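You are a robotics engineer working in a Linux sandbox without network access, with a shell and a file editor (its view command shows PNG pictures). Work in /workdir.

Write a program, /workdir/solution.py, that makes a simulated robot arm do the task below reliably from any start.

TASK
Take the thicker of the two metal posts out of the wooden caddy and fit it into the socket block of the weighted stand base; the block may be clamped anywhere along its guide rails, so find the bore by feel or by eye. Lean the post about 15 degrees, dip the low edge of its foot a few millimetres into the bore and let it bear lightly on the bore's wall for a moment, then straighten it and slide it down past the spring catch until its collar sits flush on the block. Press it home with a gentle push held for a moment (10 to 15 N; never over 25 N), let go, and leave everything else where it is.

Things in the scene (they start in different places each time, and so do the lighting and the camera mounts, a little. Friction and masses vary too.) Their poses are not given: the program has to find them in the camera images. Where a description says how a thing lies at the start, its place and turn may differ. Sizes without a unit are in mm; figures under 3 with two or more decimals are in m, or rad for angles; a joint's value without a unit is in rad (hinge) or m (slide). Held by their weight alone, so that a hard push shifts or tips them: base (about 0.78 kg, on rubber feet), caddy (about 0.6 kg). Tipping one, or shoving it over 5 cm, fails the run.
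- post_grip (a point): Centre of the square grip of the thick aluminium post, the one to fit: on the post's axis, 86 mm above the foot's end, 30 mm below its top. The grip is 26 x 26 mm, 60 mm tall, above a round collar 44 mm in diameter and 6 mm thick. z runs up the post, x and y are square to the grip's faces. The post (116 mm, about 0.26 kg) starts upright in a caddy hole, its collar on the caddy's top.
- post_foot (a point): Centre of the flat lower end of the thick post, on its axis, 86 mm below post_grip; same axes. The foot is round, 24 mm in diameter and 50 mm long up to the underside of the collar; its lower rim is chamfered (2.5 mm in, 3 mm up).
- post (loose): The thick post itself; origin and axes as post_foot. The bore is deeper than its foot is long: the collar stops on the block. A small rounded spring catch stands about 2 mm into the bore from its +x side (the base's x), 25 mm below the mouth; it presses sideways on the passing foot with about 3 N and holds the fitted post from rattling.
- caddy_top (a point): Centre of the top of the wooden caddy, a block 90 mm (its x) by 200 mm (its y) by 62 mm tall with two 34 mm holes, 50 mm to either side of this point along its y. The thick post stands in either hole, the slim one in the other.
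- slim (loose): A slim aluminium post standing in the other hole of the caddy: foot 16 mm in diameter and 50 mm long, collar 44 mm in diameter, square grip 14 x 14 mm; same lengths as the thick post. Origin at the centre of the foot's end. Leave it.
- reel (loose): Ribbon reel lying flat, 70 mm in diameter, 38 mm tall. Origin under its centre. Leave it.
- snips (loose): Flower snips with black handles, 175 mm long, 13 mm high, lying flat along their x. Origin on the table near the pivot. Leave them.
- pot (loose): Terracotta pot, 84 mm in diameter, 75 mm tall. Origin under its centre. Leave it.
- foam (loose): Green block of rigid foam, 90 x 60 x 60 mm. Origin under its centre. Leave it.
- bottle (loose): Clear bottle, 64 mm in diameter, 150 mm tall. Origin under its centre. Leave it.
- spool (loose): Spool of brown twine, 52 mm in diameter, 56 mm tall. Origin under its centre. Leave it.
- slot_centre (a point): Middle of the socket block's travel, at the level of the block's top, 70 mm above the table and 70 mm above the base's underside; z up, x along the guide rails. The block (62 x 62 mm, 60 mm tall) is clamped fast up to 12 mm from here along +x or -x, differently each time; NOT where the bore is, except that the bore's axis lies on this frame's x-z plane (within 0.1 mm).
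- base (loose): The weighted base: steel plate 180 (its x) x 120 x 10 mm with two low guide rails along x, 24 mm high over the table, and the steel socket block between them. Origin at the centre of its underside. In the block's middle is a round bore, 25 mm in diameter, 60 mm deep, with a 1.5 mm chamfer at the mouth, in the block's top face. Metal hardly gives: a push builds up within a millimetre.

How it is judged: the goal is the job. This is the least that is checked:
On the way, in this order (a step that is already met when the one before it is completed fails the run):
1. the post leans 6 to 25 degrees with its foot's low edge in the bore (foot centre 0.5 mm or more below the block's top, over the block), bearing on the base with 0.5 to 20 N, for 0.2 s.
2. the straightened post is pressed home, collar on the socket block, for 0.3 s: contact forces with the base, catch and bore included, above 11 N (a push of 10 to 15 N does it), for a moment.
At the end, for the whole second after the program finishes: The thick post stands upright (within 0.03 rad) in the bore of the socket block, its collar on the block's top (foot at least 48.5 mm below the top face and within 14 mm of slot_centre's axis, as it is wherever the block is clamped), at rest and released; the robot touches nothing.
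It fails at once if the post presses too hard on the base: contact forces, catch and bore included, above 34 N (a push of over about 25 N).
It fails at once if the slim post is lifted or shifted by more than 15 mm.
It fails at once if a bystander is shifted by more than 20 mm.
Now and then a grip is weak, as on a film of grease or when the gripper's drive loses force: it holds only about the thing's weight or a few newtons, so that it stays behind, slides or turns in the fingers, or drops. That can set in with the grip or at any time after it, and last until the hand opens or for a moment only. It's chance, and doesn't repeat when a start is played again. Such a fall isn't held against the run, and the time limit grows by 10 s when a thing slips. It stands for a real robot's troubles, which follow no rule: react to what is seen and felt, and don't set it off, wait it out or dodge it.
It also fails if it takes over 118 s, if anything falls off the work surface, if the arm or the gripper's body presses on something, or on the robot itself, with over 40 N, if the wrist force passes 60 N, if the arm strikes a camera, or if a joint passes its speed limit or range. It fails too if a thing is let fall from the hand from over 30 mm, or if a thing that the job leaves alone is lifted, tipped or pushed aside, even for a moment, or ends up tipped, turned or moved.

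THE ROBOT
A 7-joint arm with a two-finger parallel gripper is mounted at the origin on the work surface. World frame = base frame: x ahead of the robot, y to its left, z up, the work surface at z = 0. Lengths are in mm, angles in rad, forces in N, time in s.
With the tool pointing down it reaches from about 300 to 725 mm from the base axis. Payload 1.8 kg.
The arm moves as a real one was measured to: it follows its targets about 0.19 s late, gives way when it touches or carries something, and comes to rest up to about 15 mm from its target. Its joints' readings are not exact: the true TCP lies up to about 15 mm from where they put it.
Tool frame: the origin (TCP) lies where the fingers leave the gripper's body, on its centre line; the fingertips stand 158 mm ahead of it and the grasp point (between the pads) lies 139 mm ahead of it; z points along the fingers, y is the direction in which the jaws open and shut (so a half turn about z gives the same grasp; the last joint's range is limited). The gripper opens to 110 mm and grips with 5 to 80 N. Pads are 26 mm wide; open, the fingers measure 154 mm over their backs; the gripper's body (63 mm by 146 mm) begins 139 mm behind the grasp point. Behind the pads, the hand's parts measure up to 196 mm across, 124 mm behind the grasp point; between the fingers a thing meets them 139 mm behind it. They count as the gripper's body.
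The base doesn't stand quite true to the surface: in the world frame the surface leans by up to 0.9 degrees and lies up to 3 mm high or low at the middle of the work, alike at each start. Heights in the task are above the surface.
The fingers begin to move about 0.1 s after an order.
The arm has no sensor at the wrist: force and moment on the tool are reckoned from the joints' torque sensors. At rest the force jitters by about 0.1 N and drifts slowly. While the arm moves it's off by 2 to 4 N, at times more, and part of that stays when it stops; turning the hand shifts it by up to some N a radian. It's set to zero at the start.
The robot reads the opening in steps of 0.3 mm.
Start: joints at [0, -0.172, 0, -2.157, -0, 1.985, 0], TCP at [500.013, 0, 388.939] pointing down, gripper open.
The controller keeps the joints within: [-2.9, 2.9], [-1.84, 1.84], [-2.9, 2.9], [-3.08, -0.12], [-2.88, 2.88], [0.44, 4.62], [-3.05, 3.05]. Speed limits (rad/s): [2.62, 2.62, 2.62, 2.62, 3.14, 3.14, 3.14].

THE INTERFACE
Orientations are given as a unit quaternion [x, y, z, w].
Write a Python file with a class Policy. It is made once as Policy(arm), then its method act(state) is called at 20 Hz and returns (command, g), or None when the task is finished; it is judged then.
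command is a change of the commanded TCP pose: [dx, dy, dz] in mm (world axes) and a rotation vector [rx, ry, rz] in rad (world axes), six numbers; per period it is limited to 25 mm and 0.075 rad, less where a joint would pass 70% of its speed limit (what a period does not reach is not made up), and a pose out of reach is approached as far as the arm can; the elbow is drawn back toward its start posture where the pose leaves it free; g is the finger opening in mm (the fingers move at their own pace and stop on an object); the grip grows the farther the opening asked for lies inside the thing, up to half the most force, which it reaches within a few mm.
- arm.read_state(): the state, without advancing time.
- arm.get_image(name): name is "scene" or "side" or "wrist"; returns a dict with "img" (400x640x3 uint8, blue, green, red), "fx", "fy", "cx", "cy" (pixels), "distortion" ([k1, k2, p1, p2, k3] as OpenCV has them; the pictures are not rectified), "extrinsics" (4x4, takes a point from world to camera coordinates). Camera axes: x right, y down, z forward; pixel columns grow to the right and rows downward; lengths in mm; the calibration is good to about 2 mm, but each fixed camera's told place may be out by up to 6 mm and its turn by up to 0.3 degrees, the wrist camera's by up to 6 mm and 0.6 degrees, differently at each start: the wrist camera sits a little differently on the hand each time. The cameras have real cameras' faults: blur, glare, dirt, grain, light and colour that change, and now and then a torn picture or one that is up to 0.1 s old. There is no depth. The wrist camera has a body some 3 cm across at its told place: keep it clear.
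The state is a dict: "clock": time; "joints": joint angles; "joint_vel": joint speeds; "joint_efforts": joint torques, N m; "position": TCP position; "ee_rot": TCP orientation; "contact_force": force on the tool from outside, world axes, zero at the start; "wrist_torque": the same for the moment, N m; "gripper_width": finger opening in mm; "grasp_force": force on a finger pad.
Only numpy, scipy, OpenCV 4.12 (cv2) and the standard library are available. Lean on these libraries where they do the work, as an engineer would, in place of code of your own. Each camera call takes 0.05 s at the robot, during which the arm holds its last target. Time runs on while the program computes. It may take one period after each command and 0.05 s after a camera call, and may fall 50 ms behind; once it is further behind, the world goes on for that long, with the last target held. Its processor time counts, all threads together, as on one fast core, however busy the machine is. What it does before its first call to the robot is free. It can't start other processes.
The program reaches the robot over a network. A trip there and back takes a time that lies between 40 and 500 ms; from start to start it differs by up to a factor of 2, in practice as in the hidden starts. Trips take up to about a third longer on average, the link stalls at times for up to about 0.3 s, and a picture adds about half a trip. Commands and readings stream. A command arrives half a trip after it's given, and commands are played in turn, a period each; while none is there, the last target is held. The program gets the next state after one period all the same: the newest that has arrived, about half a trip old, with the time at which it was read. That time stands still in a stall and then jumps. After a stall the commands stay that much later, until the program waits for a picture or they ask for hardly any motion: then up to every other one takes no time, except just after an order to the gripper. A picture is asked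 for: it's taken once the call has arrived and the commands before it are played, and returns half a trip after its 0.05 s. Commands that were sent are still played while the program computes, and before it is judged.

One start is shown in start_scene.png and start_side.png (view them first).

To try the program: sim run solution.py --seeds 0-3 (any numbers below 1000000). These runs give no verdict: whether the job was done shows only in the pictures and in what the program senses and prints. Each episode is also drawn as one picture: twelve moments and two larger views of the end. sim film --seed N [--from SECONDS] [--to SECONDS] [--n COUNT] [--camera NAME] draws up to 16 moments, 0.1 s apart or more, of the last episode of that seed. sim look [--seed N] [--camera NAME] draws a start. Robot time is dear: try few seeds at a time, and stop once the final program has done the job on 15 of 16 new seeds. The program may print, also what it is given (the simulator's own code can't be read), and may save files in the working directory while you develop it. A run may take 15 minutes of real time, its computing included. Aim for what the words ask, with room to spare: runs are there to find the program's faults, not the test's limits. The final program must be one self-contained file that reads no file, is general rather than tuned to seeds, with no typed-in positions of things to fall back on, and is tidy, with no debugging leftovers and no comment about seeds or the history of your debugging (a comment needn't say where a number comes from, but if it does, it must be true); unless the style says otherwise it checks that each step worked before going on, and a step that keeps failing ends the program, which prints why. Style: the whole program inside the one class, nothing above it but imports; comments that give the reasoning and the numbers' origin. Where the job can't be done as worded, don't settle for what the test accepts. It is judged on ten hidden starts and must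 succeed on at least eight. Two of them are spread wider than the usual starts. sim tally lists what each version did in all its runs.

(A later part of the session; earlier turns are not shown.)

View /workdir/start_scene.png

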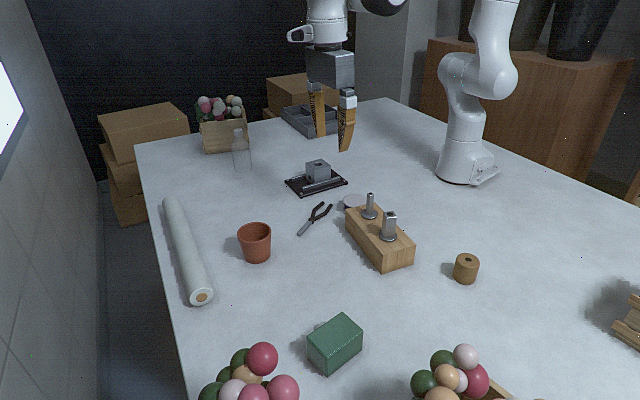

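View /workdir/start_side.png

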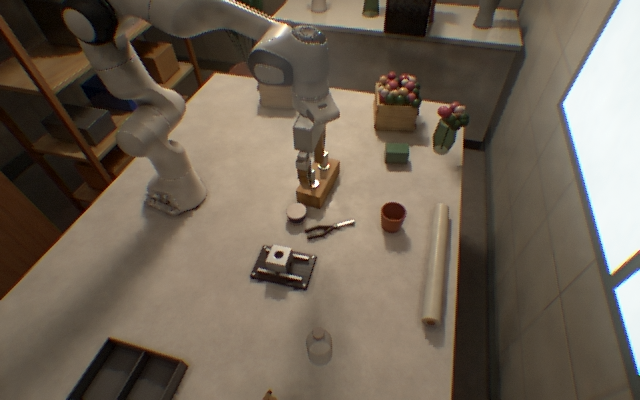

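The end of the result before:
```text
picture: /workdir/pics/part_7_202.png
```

```bash
cd /workdir; sim run solution.py --seeds 204-209 | grep -v drawn
```

```text
seed 204: ran (78.1 s, 1.73 s of it while the program computed)
  peaks (forces smoothed over 0.04 s; joint_speed as a share of its limit): {'wrist_N': 12.84, 'joint_speed': 0.19}
  printed:
    The post slipped 4 mm in the fingers.
    Setback: the post slid 4 mm in the fingers.
    Done: the post is seated in the bore and released.
seed 205: ran (59.83 s, 1.52 s of it while the program computed)
  peaks (forces smoothed over 0.04 s; joint_speed as a share of its limit): {'wrist_N': 13.47, 'joint_speed': 0.2}
  printed:
    Done: the post is seated in the bore and released.
seed 206: ran (59.04 s, 1.53 s of it while the program computed)
  peaks (forces smoothed over 0.04 s; joint_speed as a share of its limit): {'wrist_N': 11.96, 'joint_speed': 0.19}
  printed:
    The post slipped 5 mm in the fingers.
    Done: the post is seated in the bore and released.
seed 207: ran (59.68 s, 1.72 s of it while the program computed)
  peaks (forces smoothed over 0.04 s; joint_speed as a share of its limit): {'wrist_N': 13.17, 'joint_speed': 0.17}
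  printed:
    Done: the post is seated in the bore and released.
seed 208: ran (60.41 s, 1.54 s of it while the program computed)
  peaks (forces smoothed over 0.04 s; joint_speed as a share of its limit): {'wrist_N': 12.45, 'joint_speed': 0.32}
  printed:
    Done: the post is seated in the bore and released.
seed 209: ran (78.81 s, 1.73 s of it while the program computed)
  peaks (forces smoothed over 0.04 s; joint_speed as a share of its limit): {'wrist_N': 12.98, 'joint_speed': 0.23}
  printed:
    The post slipped 4 mm in the fingers.
    Setback: the post slid 4 mm in the fingers.
    Done: the post is seated in the bore and released.
6 run
```

```bash
cd /workdir; for s in 204 209; do sim film --seed $s --from 18.6 --to 22 --n 4 --camera wrist; done;  sim film --seed 206 --from 19 --to 55 --n 4 --camera wrist; python3 - <<'E'
import cv2,glob,numpy as np,os
rows=[]
for s in (204,209,206):
    img=cv2.imread(max(glob.glob(f'pics/part_*_{s}.png'),key=os.path.getmtime));r=[]
    for k in range(4):
        t=img[k//2*450:(k//2+1)*450,k%2*600:(k%2+1)*600]
        c=cv2.resize(t[205:335,245:355],None,fx=4,fy=4,interpolation=cv2.INTER_CUBIC);c[:16,:100]=t[:16,:100]
        for y in range(0,520,40): c[y,::4]=(0,0,255)
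        r.append(c)
    rows.append(np.hstack(r))
cv2.imwrite('a.png',np.vstack(rows))
E
```

View /workdir/a.png

```text
picture: /workdir/pics/part_8_204.png
picture: /workdir/pics/part_9_209.png
picture: /workdir/pics/part_10_206.png
```

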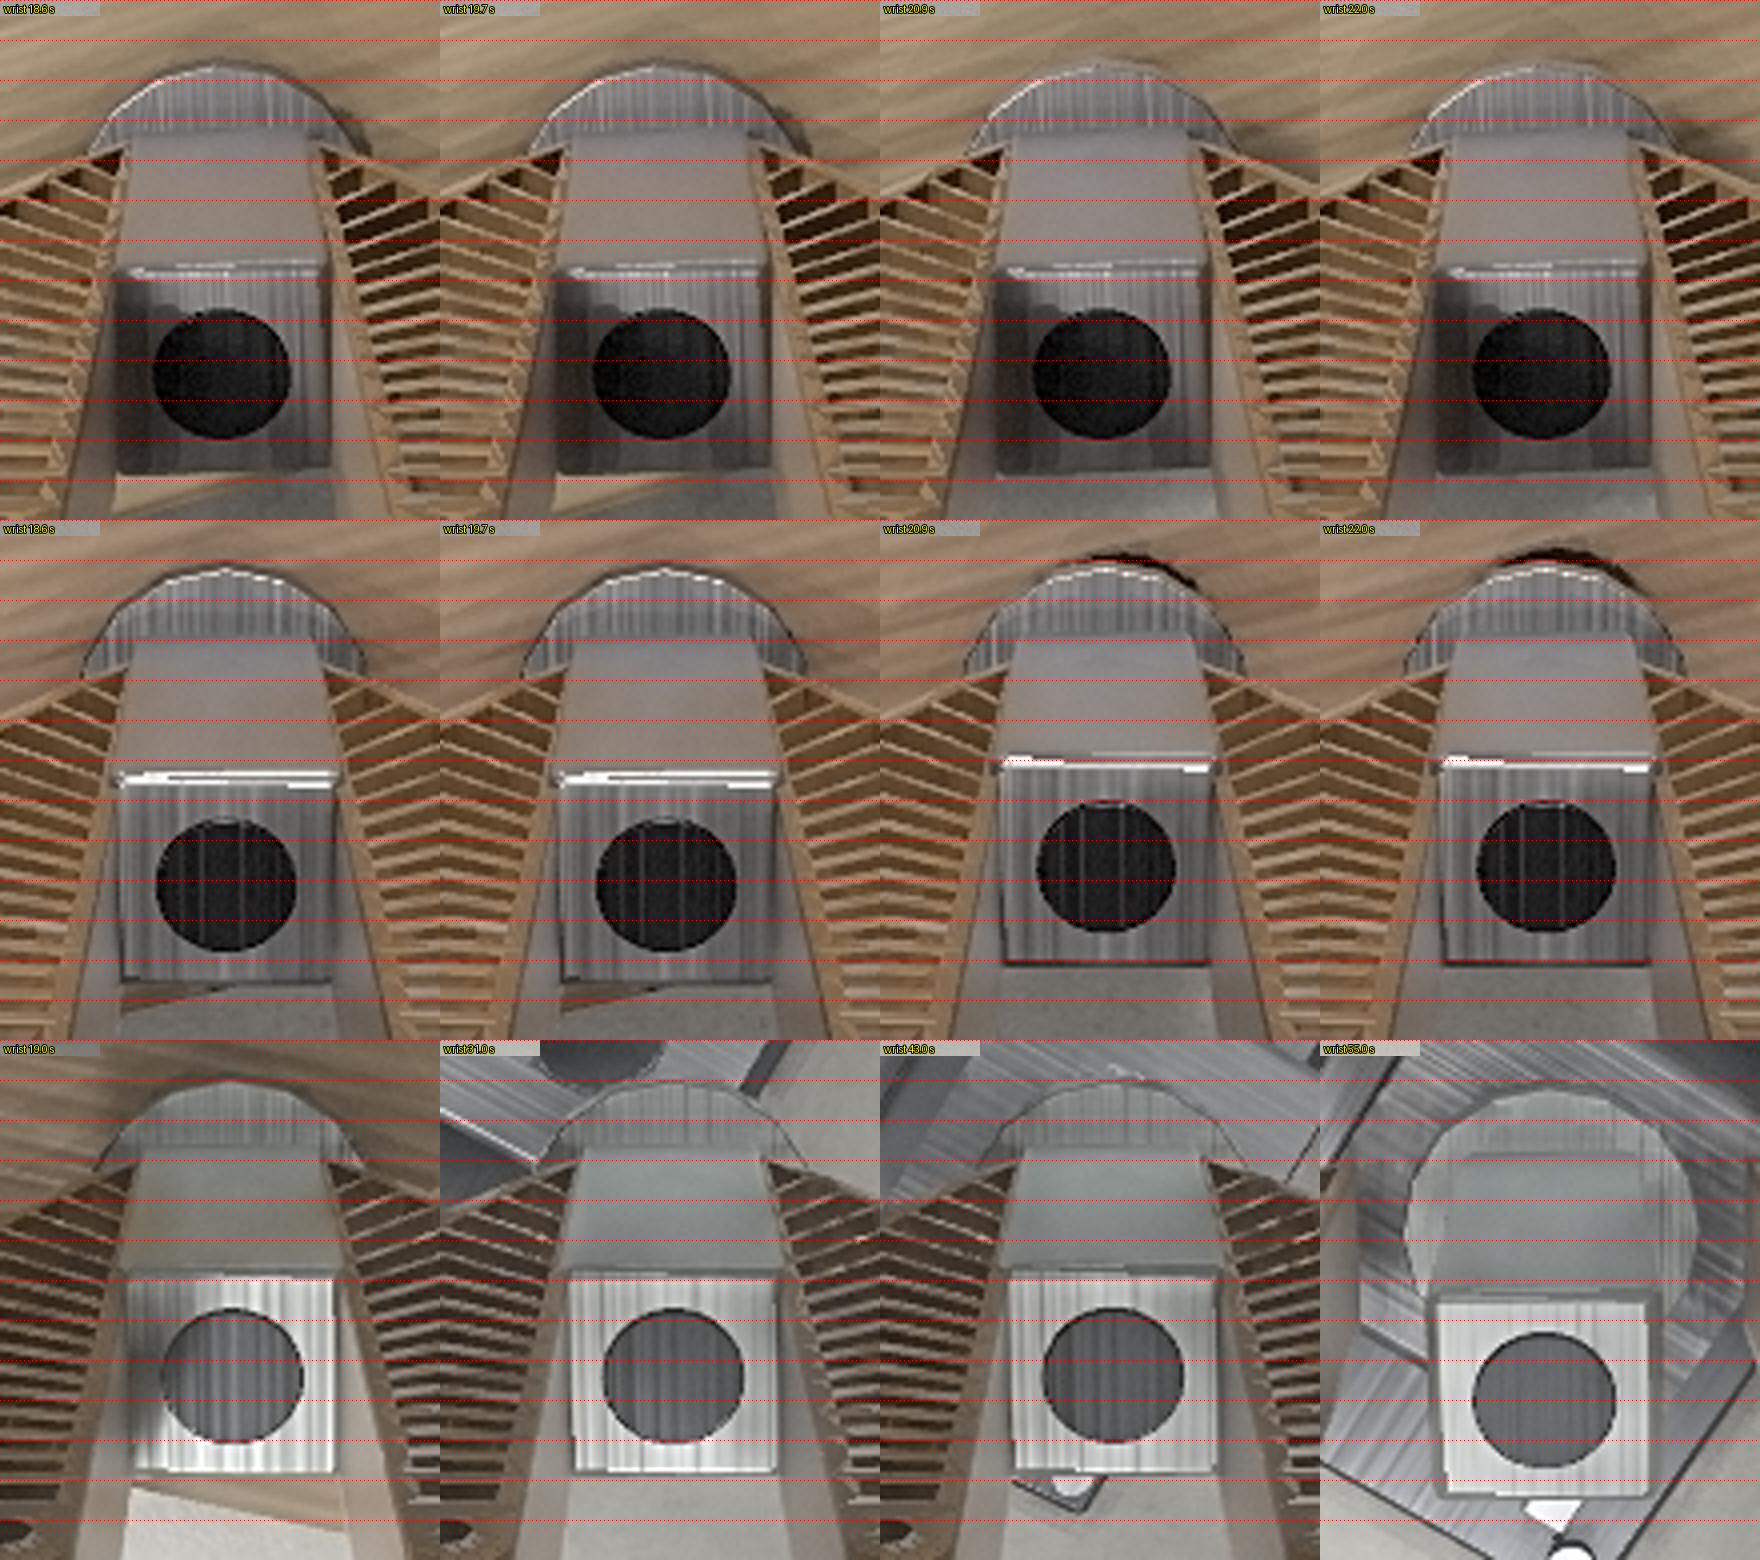

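```bash
cd /workdir; sim run dev/trial.py --seeds 204 | grep -vE 'locate|settle'; cat dev/trial.py - > dev/trialm.py <<'E'

_W=Policy
class Policy(_W):
    spoilt=False
    def dip(s):
        if not s.spoilt:
            s.spoilt=True;s.bore=s.bore@s.pose((6,2,0))
        return (yield from super().dip())
E
sim run dev/trialm.py --seeds 116 | grep -vE 'locate|settle| top | held '; sim tally | tail -5
```

```text
seed 204: ran (58.81 s, 1.67 s of it while the program computed)
  peaks (forces smoothed over 0.04 s; joint_speed as a share of its limit): {'wrist_N': 12.54, 'joint_speed': 0.19}
  printed:
      1.8 mount [-2.4   0.45  1.69 -0.   -0.   -0.01] 0.91
      6.7 caddy [ 473.5 -306.5    0. ] 0.0 0.6 [0.56 0.31] [0.29 0.48]
      9.0 post [ 474.61 -352.95  105.43] [-0.72  1.41] 71.67 0.64 0.88
     11.9 post [ 475.36 -351.62  108.51] [-0.3   1.29] 71.86 0.68 0.8
     15.8 collar 0.26 4.98
     17.9 grip 24.75 39.49
     17.9 held prior [ -0.41   0.   131.76] [-0.73 -0.  ]
     19.0 held [ -0.02  -0.29 131.75] [-0.78  0.18] foot [  1.16  -0.56 217.74] 0.63
     20.8 top [0.27 0.02] 0.46
     20.8 held [  0.34  -0.32 131.74] [-0.92  0.22] foot [  1.72  -0.66 217.73] 0.48
     25.8 top [-0.26  0.05] 0.88
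     25.8 held [  0.39  -0.19 131.74] [-1.49  0.08] foot [  2.63  -0.31 217.71] 0.81
     25.8 block [454.36 155.25  74.89] 160.24 0.7 0.83
     28.3 top [-0.01 -0.08] 0.89
     28.3 block [454.   159.67  74.11] 160.31 0.7 0.89
     34.5 top [-0.03 -0.1 ] 0.82
     34.5 touch [-20.48 -11.45   1.82] 3.0
     34.5 block [453.17 160.2   73.47] 160.25 0.57 0.9
     37.2 hover [ 0.26 -1.55  5.81] -2.39
     39.1 dipped [-0.73 -1.33 -2.82] -0.77
     40.7 bearing [-0.94  0.29 -3.3 ] -1.2
     41.7 top [-0.03 -0.1 ] 0.87
     45.2 straight [-1.7  -1.85 -7.89] -2.34
     49.3 slid [ -2.16  -1.37 -49.43] 1.82
     53.5 top [-0.2  -0.02] 0.87
     53.5 pressed [ -2.79  -1.52 -49.94] 12.34 -12.17 -0.02
     55.2 released 0.31
     57.3 post [449.99 156.93 105.18] [-1.58  0.95] 20.15 0.68 0.94
    Done: the post is seated in the bore and released.
    data/run_226813490.pkl
seed 204 drawn, picture: /workdir/pics/film_36_204.png
1 run
seed 116: ran (75.4 s, 1.72 s of it while the program computed)
  peaks (forces smoothed over 0.04 s; joint_speed as a share of its limit): {'wrist_N': 13.12, 'joint_speed': 0.18}
  printed:
      1.9 mount [-2.04 -4.99 -1.11  0.   -0.01  0.01] 0.94
      7.0 caddy [ 567.5 -195.     0. ] 174.0 0.69 [0.6  0.32] [0.33 0.48]
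      9.2 post [ 570.4  -144.91   98.31] [-1.75  1.86] 10.41 0.71 0.95
     12.1 post [ 570.28 -142.89  102.5 ] [-2.4   1.82] 11.92 0.7 0.88
     15.7 collar 4.37 5.42
     18.2 grip 24.21 39.9
     25.6 block [563.44 199.77  70.17] 30.72 0.66 0.78
     28.3 block [561.69 202.65  74.34] 29.37 0.6 0.7
     34.0 touch [-19.63 -10.4    2.79] 2.15
     34.0 block [560.78 203.37  74.67] 32.53 0.46 0.6
     36.8 hover [ 0.84 -0.79  5.73] -3.16
     38.7 dipped [ 2.57 -1.18  2.59] -0.61
     40.3 bearing [3.03 3.94 2.44] 0.66
    The post did not go in; backing out.
     44.3 block [561.76 204.57  86.07] 30.44 0.47 0.79
     50.7 touch [-21.14 -10.16  -9.  ] 2.26
     50.7 block [561.31 203.04  74.61] 33.69 0.45 0.6
     53.6 hover [-0.79 -0.94  5.95] -1.47
     55.5 dipped [-0.35 -1.24 -2.83] -0.72
     57.1 bearing [-0.87 -0.22 -3.25] -0.89
     61.8 straight [-1.76 -1.47 -8.91] -2.58
     65.8 slid [ -2.53  -1.78 -49.59] 0.82
     70.1 pressed [ -3.24  -1.71 -50.33] 12.12 -12.66 -0.07
     71.6 released -0.89
     73.9 post [558.74 200.24 105.82] [-1.7   1.29] 21.91 0.65 0.94
    Done: the post is seated in the bore and released.
    data/run_226901302.pkl
seed 116 drawn, picture: /workdir/pics/film_37_116.png
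1 run
version 13, dev/trialf.py: 1 runs, on seeds 114; peak wrist force 13 N, highest fall 0 mm, largest shift of a thing to be left alone 0 mm
version 14, dev/trialf.py: 1 runs, on seeds 115; peak wrist force 13 N, highest fall 2 mm, largest shift of a thing to be left alone 0 mm
version 15, solution.py as it stands: 10 runs, on seeds 200-209; peak wrist force 14 N, highest fall 0 mm, largest shift of a thing to be left alone 2 mm
version 16, dev/trial.py: 1 runs, on seeds 204; peak wrist force 12 N, highest fall 0 mm, largest shift of a thing to be left alone 0 mm
version 17, dev/trialm.py: 1 runs, on seeds 116; peak wrist force 13 N, highest fall 0 mm, largest shift of a thing to be left alone 0 mm
```

```bash
cd /workdir; for s in 200 201 202 203 205 206 207 208 209; do sim film --seed $s --from 0 --to 200 --n 2 --camera scene; done >/dev/null; python3 - <<'E'
import cv2,glob,numpy as np,os
r=[]
for s in (200,201,202,203,205,206,207,208,209):
    img=cv2.imread(max(glob.glob(f'pics/part_*_{s}.png'),key=os.path.getmtime)).astype(int)
    a,b=img[:450,:600],img[:450,600:1200]
    d=np.clip(128+2*(b-a).mean(2),0,255).astype(np.uint8)[130:380,130:530]
    d=cv2.resize(d,None,fx=1.6,fy=1.6);cv2.putText(d,str(s),(5,20),0,.7,255);r.append(d)
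cv2.imwrite('a.png',np.vstack([np.hstack(r[i:i+3]) for i in (0,3,6)]))
E
```

View /workdir/a.png

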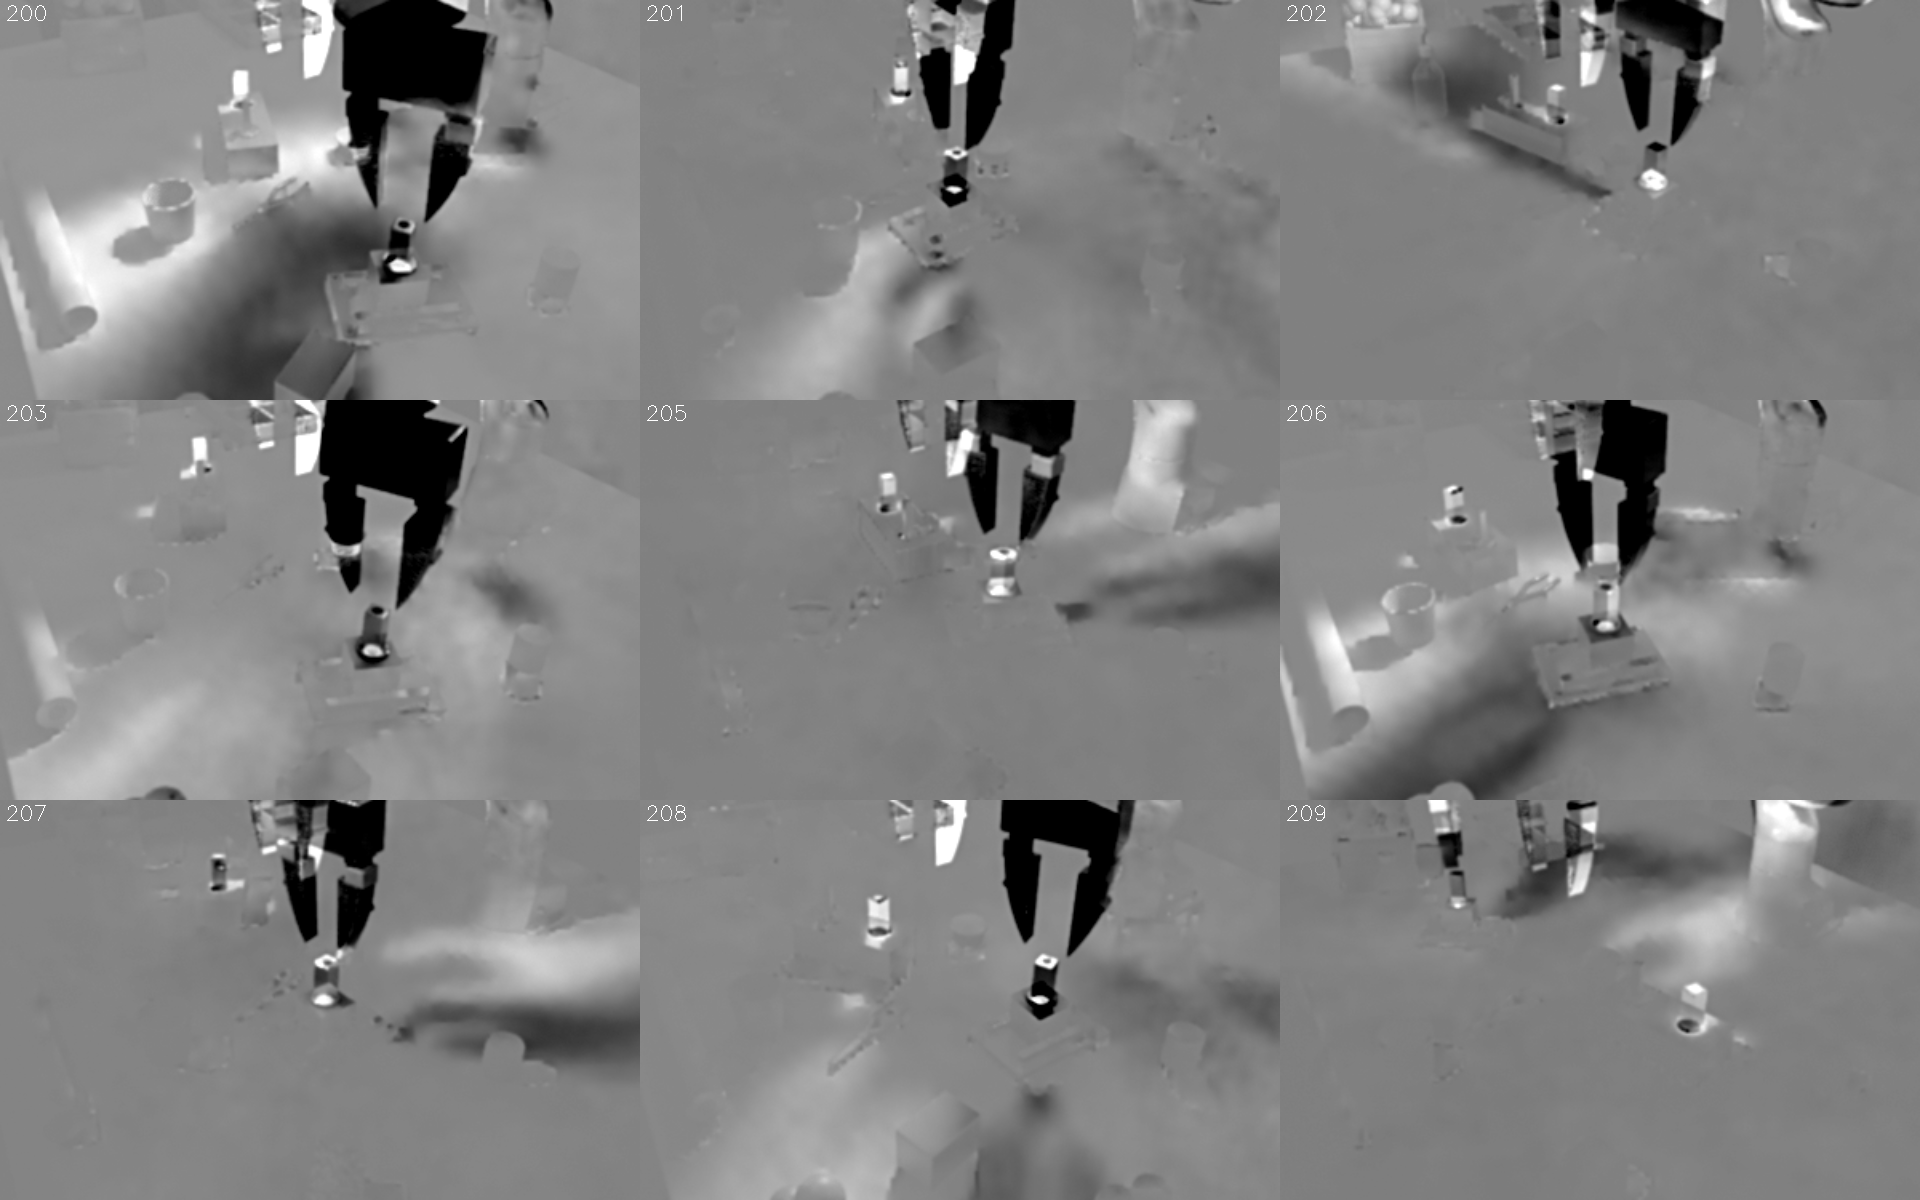

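```bash
cd /workdir; sim film --seed 205 --from 13 --to 24 --n 12 --camera scene >/dev/null;  for t in "0 13" "13 17.4" "17.4 19.5" "19.5 26"; do set -- $t; sim film --seed 205 --from $1 --to $2 --n 2 --camera side; done > f.txt; python3 - <<'E'
import cv2,numpy as np
r=[]
for l in open('f.txt'):
    img=cv2.imread(l.split()[-1]).astype(int);a,b=img[:450,:600],img[:450,600:1200]
    r.append(np.clip(128+3*(b-a).mean(2),0,255).astype(np.uint8))
cv2.imwrite('a.png',np.vstack([np.hstack(r[:2]),np.hstack(r[2:])]))
E
rm f.txt
```

View /workdir/a.png

```bash
cd /workdir; sim run solution.py --seeds 210-215; sim tally | grep "as it stands"
```

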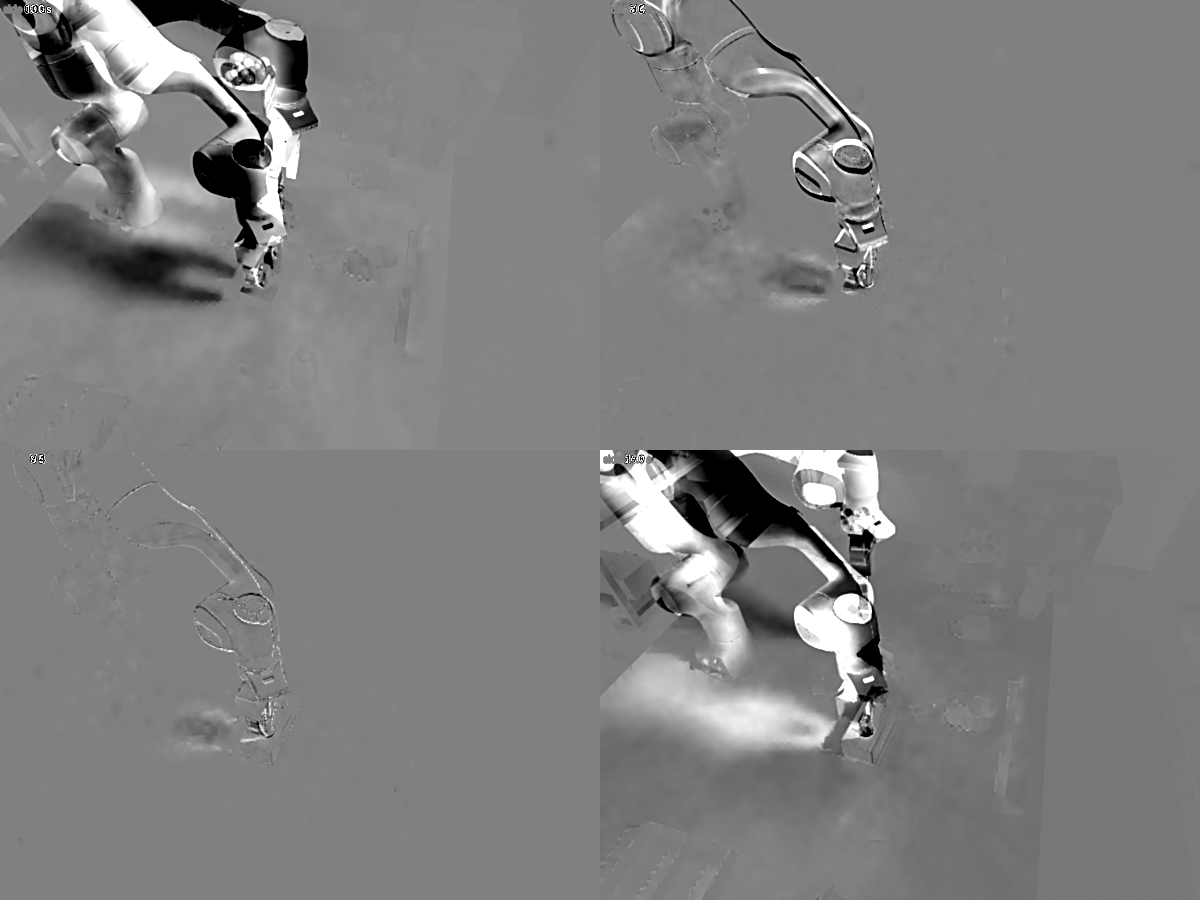

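```text
seed 210: ran (58.06 s, 1.61 s of it while the program computed)
  peaks (forces smoothed over 0.04 s; joint_speed as a share of its limit): {'wrist_N': 13.22, 'joint_speed': 0.17}
  printed:
    Done: the post is seated in the bore and released.
seed 211: ran (57.65 s, 1.63 s of it while the program computed)
  peaks (forces smoothed over 0.04 s; joint_speed as a share of its limit): {'wrist_N': 12.82, 'joint_speed': 0.24}
  printed:
    Done: the post is seated in the bore and released.
seed 212: ran (64.36 s, 1.94 s of it while the program computed)
  peaks (forces smoothed over 0.04 s; joint_speed as a share of its limit): {'wrist_N': 13.52, 'joint_speed': 0.21}
  printed:
    The post slipped 4 mm in the fingers.
    Done: the post is seated in the bore and released.
seed 213: ran (59.91 s, 1.54 s of it while the program computed)
  peaks (forces smoothed over 0.04 s; joint_speed as a share of its limit): {'wrist_N': 13.1, 'joint_speed': 0.25}
  printed:
    Done: the post is seated in the bore and released.
seed 214: ran (58.08 s, 1.41 s of it while the program computed)
  peaks (forces smoothed over 0.04 s; joint_speed as a share of its limit): {'wrist_N': 12.97, 'joint_speed': 0.25}
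  printed:
    Done: the post is seated in the bore and released.
seed 215: ran (57.83 s, 1.38 s of it while the program computed)
  peaks (forces smoothed over 0.04 s; joint_speed as a share of its limit): {'wrist_N': 12.97, 'joint_speed': 0.31}
  printed:
    Done: the post is seated in the bore and released.
seed 210 drawn, picture: /workdir/pics/film_43_210.png
seed 211 drawn, picture: /workdir/pics/film_43_211.png
seed 212 drawn, picture: /workdir/pics/film_43_212.png
seed 213 drawn, picture: /workdir/pics/film_43_213.png
seed 214 drawn, picture: /workdir/pics/film_43_214.png
seed 215 drawn, picture: /workdir/pics/film_43_215.png
6 run
version 15, solution.py as it stands: 16 runs, on seeds 200-215; peak wrist force 14 N, highest fall 0 mm, largest shift of a thing to be left alone 2 mm
```

```bash
cd /workdir; python3 - <<'E'
import cv2,glob,numpy as np,os
r=[]
for s in range(200,216):
    img=cv2.imread(min(glob.glob(f'pics/film_*_{s}.png'),key=os.path.getmtime))
    c=cv2.resize(img[675+90:675+330,180:420],None,fx=1.7,fy=1.7,interpolation=cv2.INTER_CUBIC);cv2.putText(c,str(s),(5,22),0,.7,(0,255,255),2);r.append(c)
cv2.imwrite('a.png',np.vstack([np.hstack(r[i:i+4]) for i in range(0,16,4)]))
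E
sed -n 1,12p solution.py; grep -nE "open\(|pickle|DEV|seed" solution.py; grep -nE "^[^ ]" solution.py; python3 - <<'E'
import re;s=open('/workdir/solution.py').read()
for n in set(re.findall(r'def (\w+)',s))|set(re.findall(r'\b([A-Z_]{3,})\b',s)):
    if len(re.findall(r'\b'+n+r'\b',s))<2: print('unused',n)
E
```

View /workdir/a.png

```text
from types import SimpleNamespace

import cv2
import numpy as np
from numpy.linalg import inv, norm, pinv
from scipy import ndimage
from scipy.optimize import least_squares
from scipy.signal import fftconvolve
from scipy.spatial.transform import Rotation


class Policy:
1:from types import SimpleNamespace
3:import cv2
4:import numpy as np
5:from numpy.linalg import inv, norm, pinv
6:from scipy import ndimage
7:from scipy.optimize import least_squares
8:from scipy.signal import fftconvolve
9:from scipy.spatial.transform import Rotation
12:class Policy:
unused __init__
unused act
unused BORDER_REPLICATE
unused INTER_CUBIC
```

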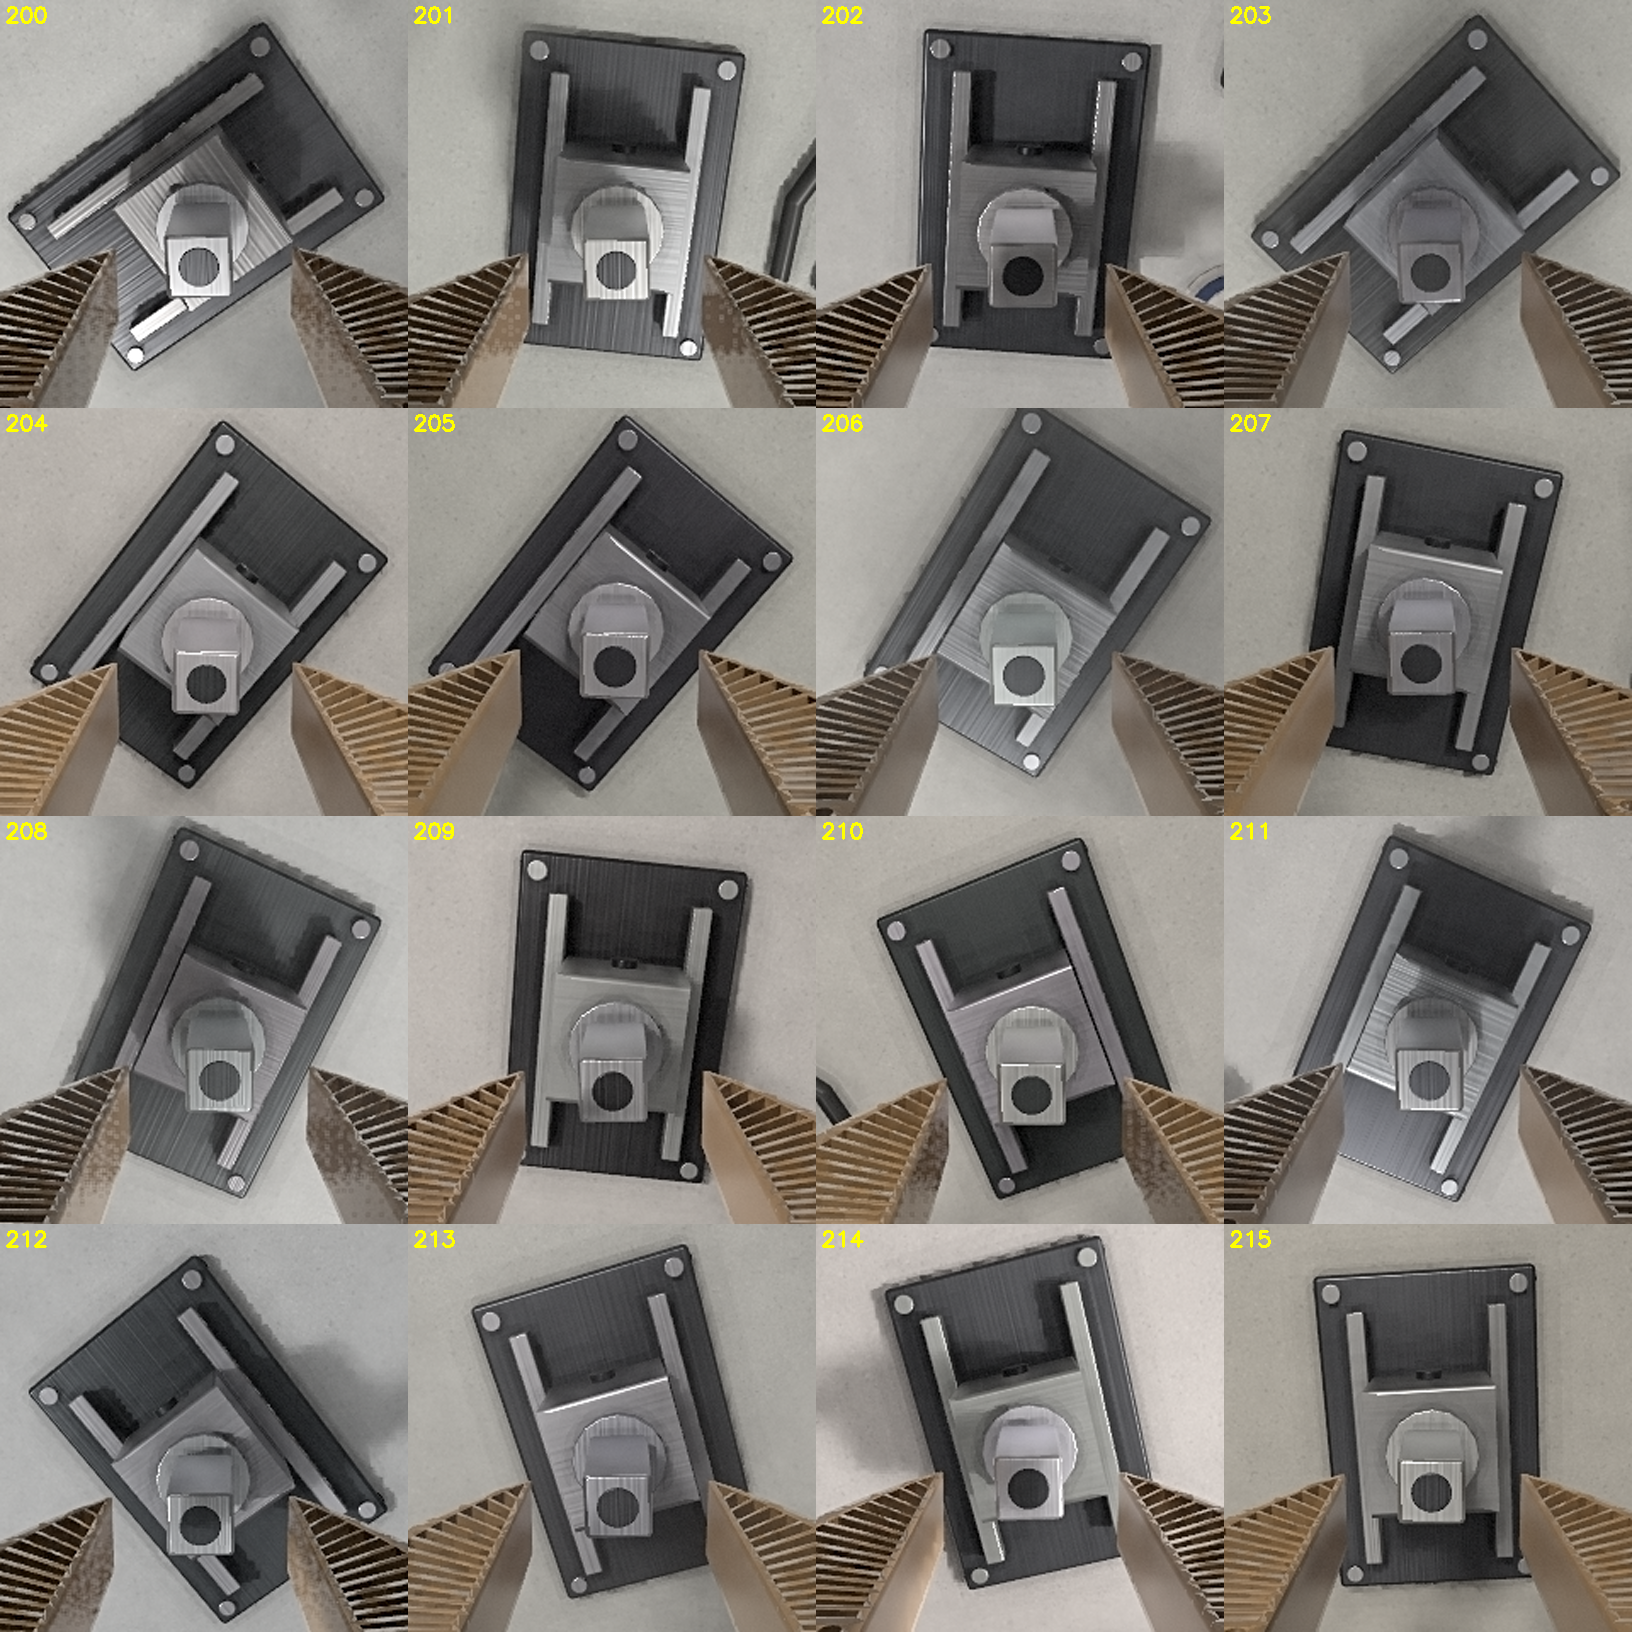

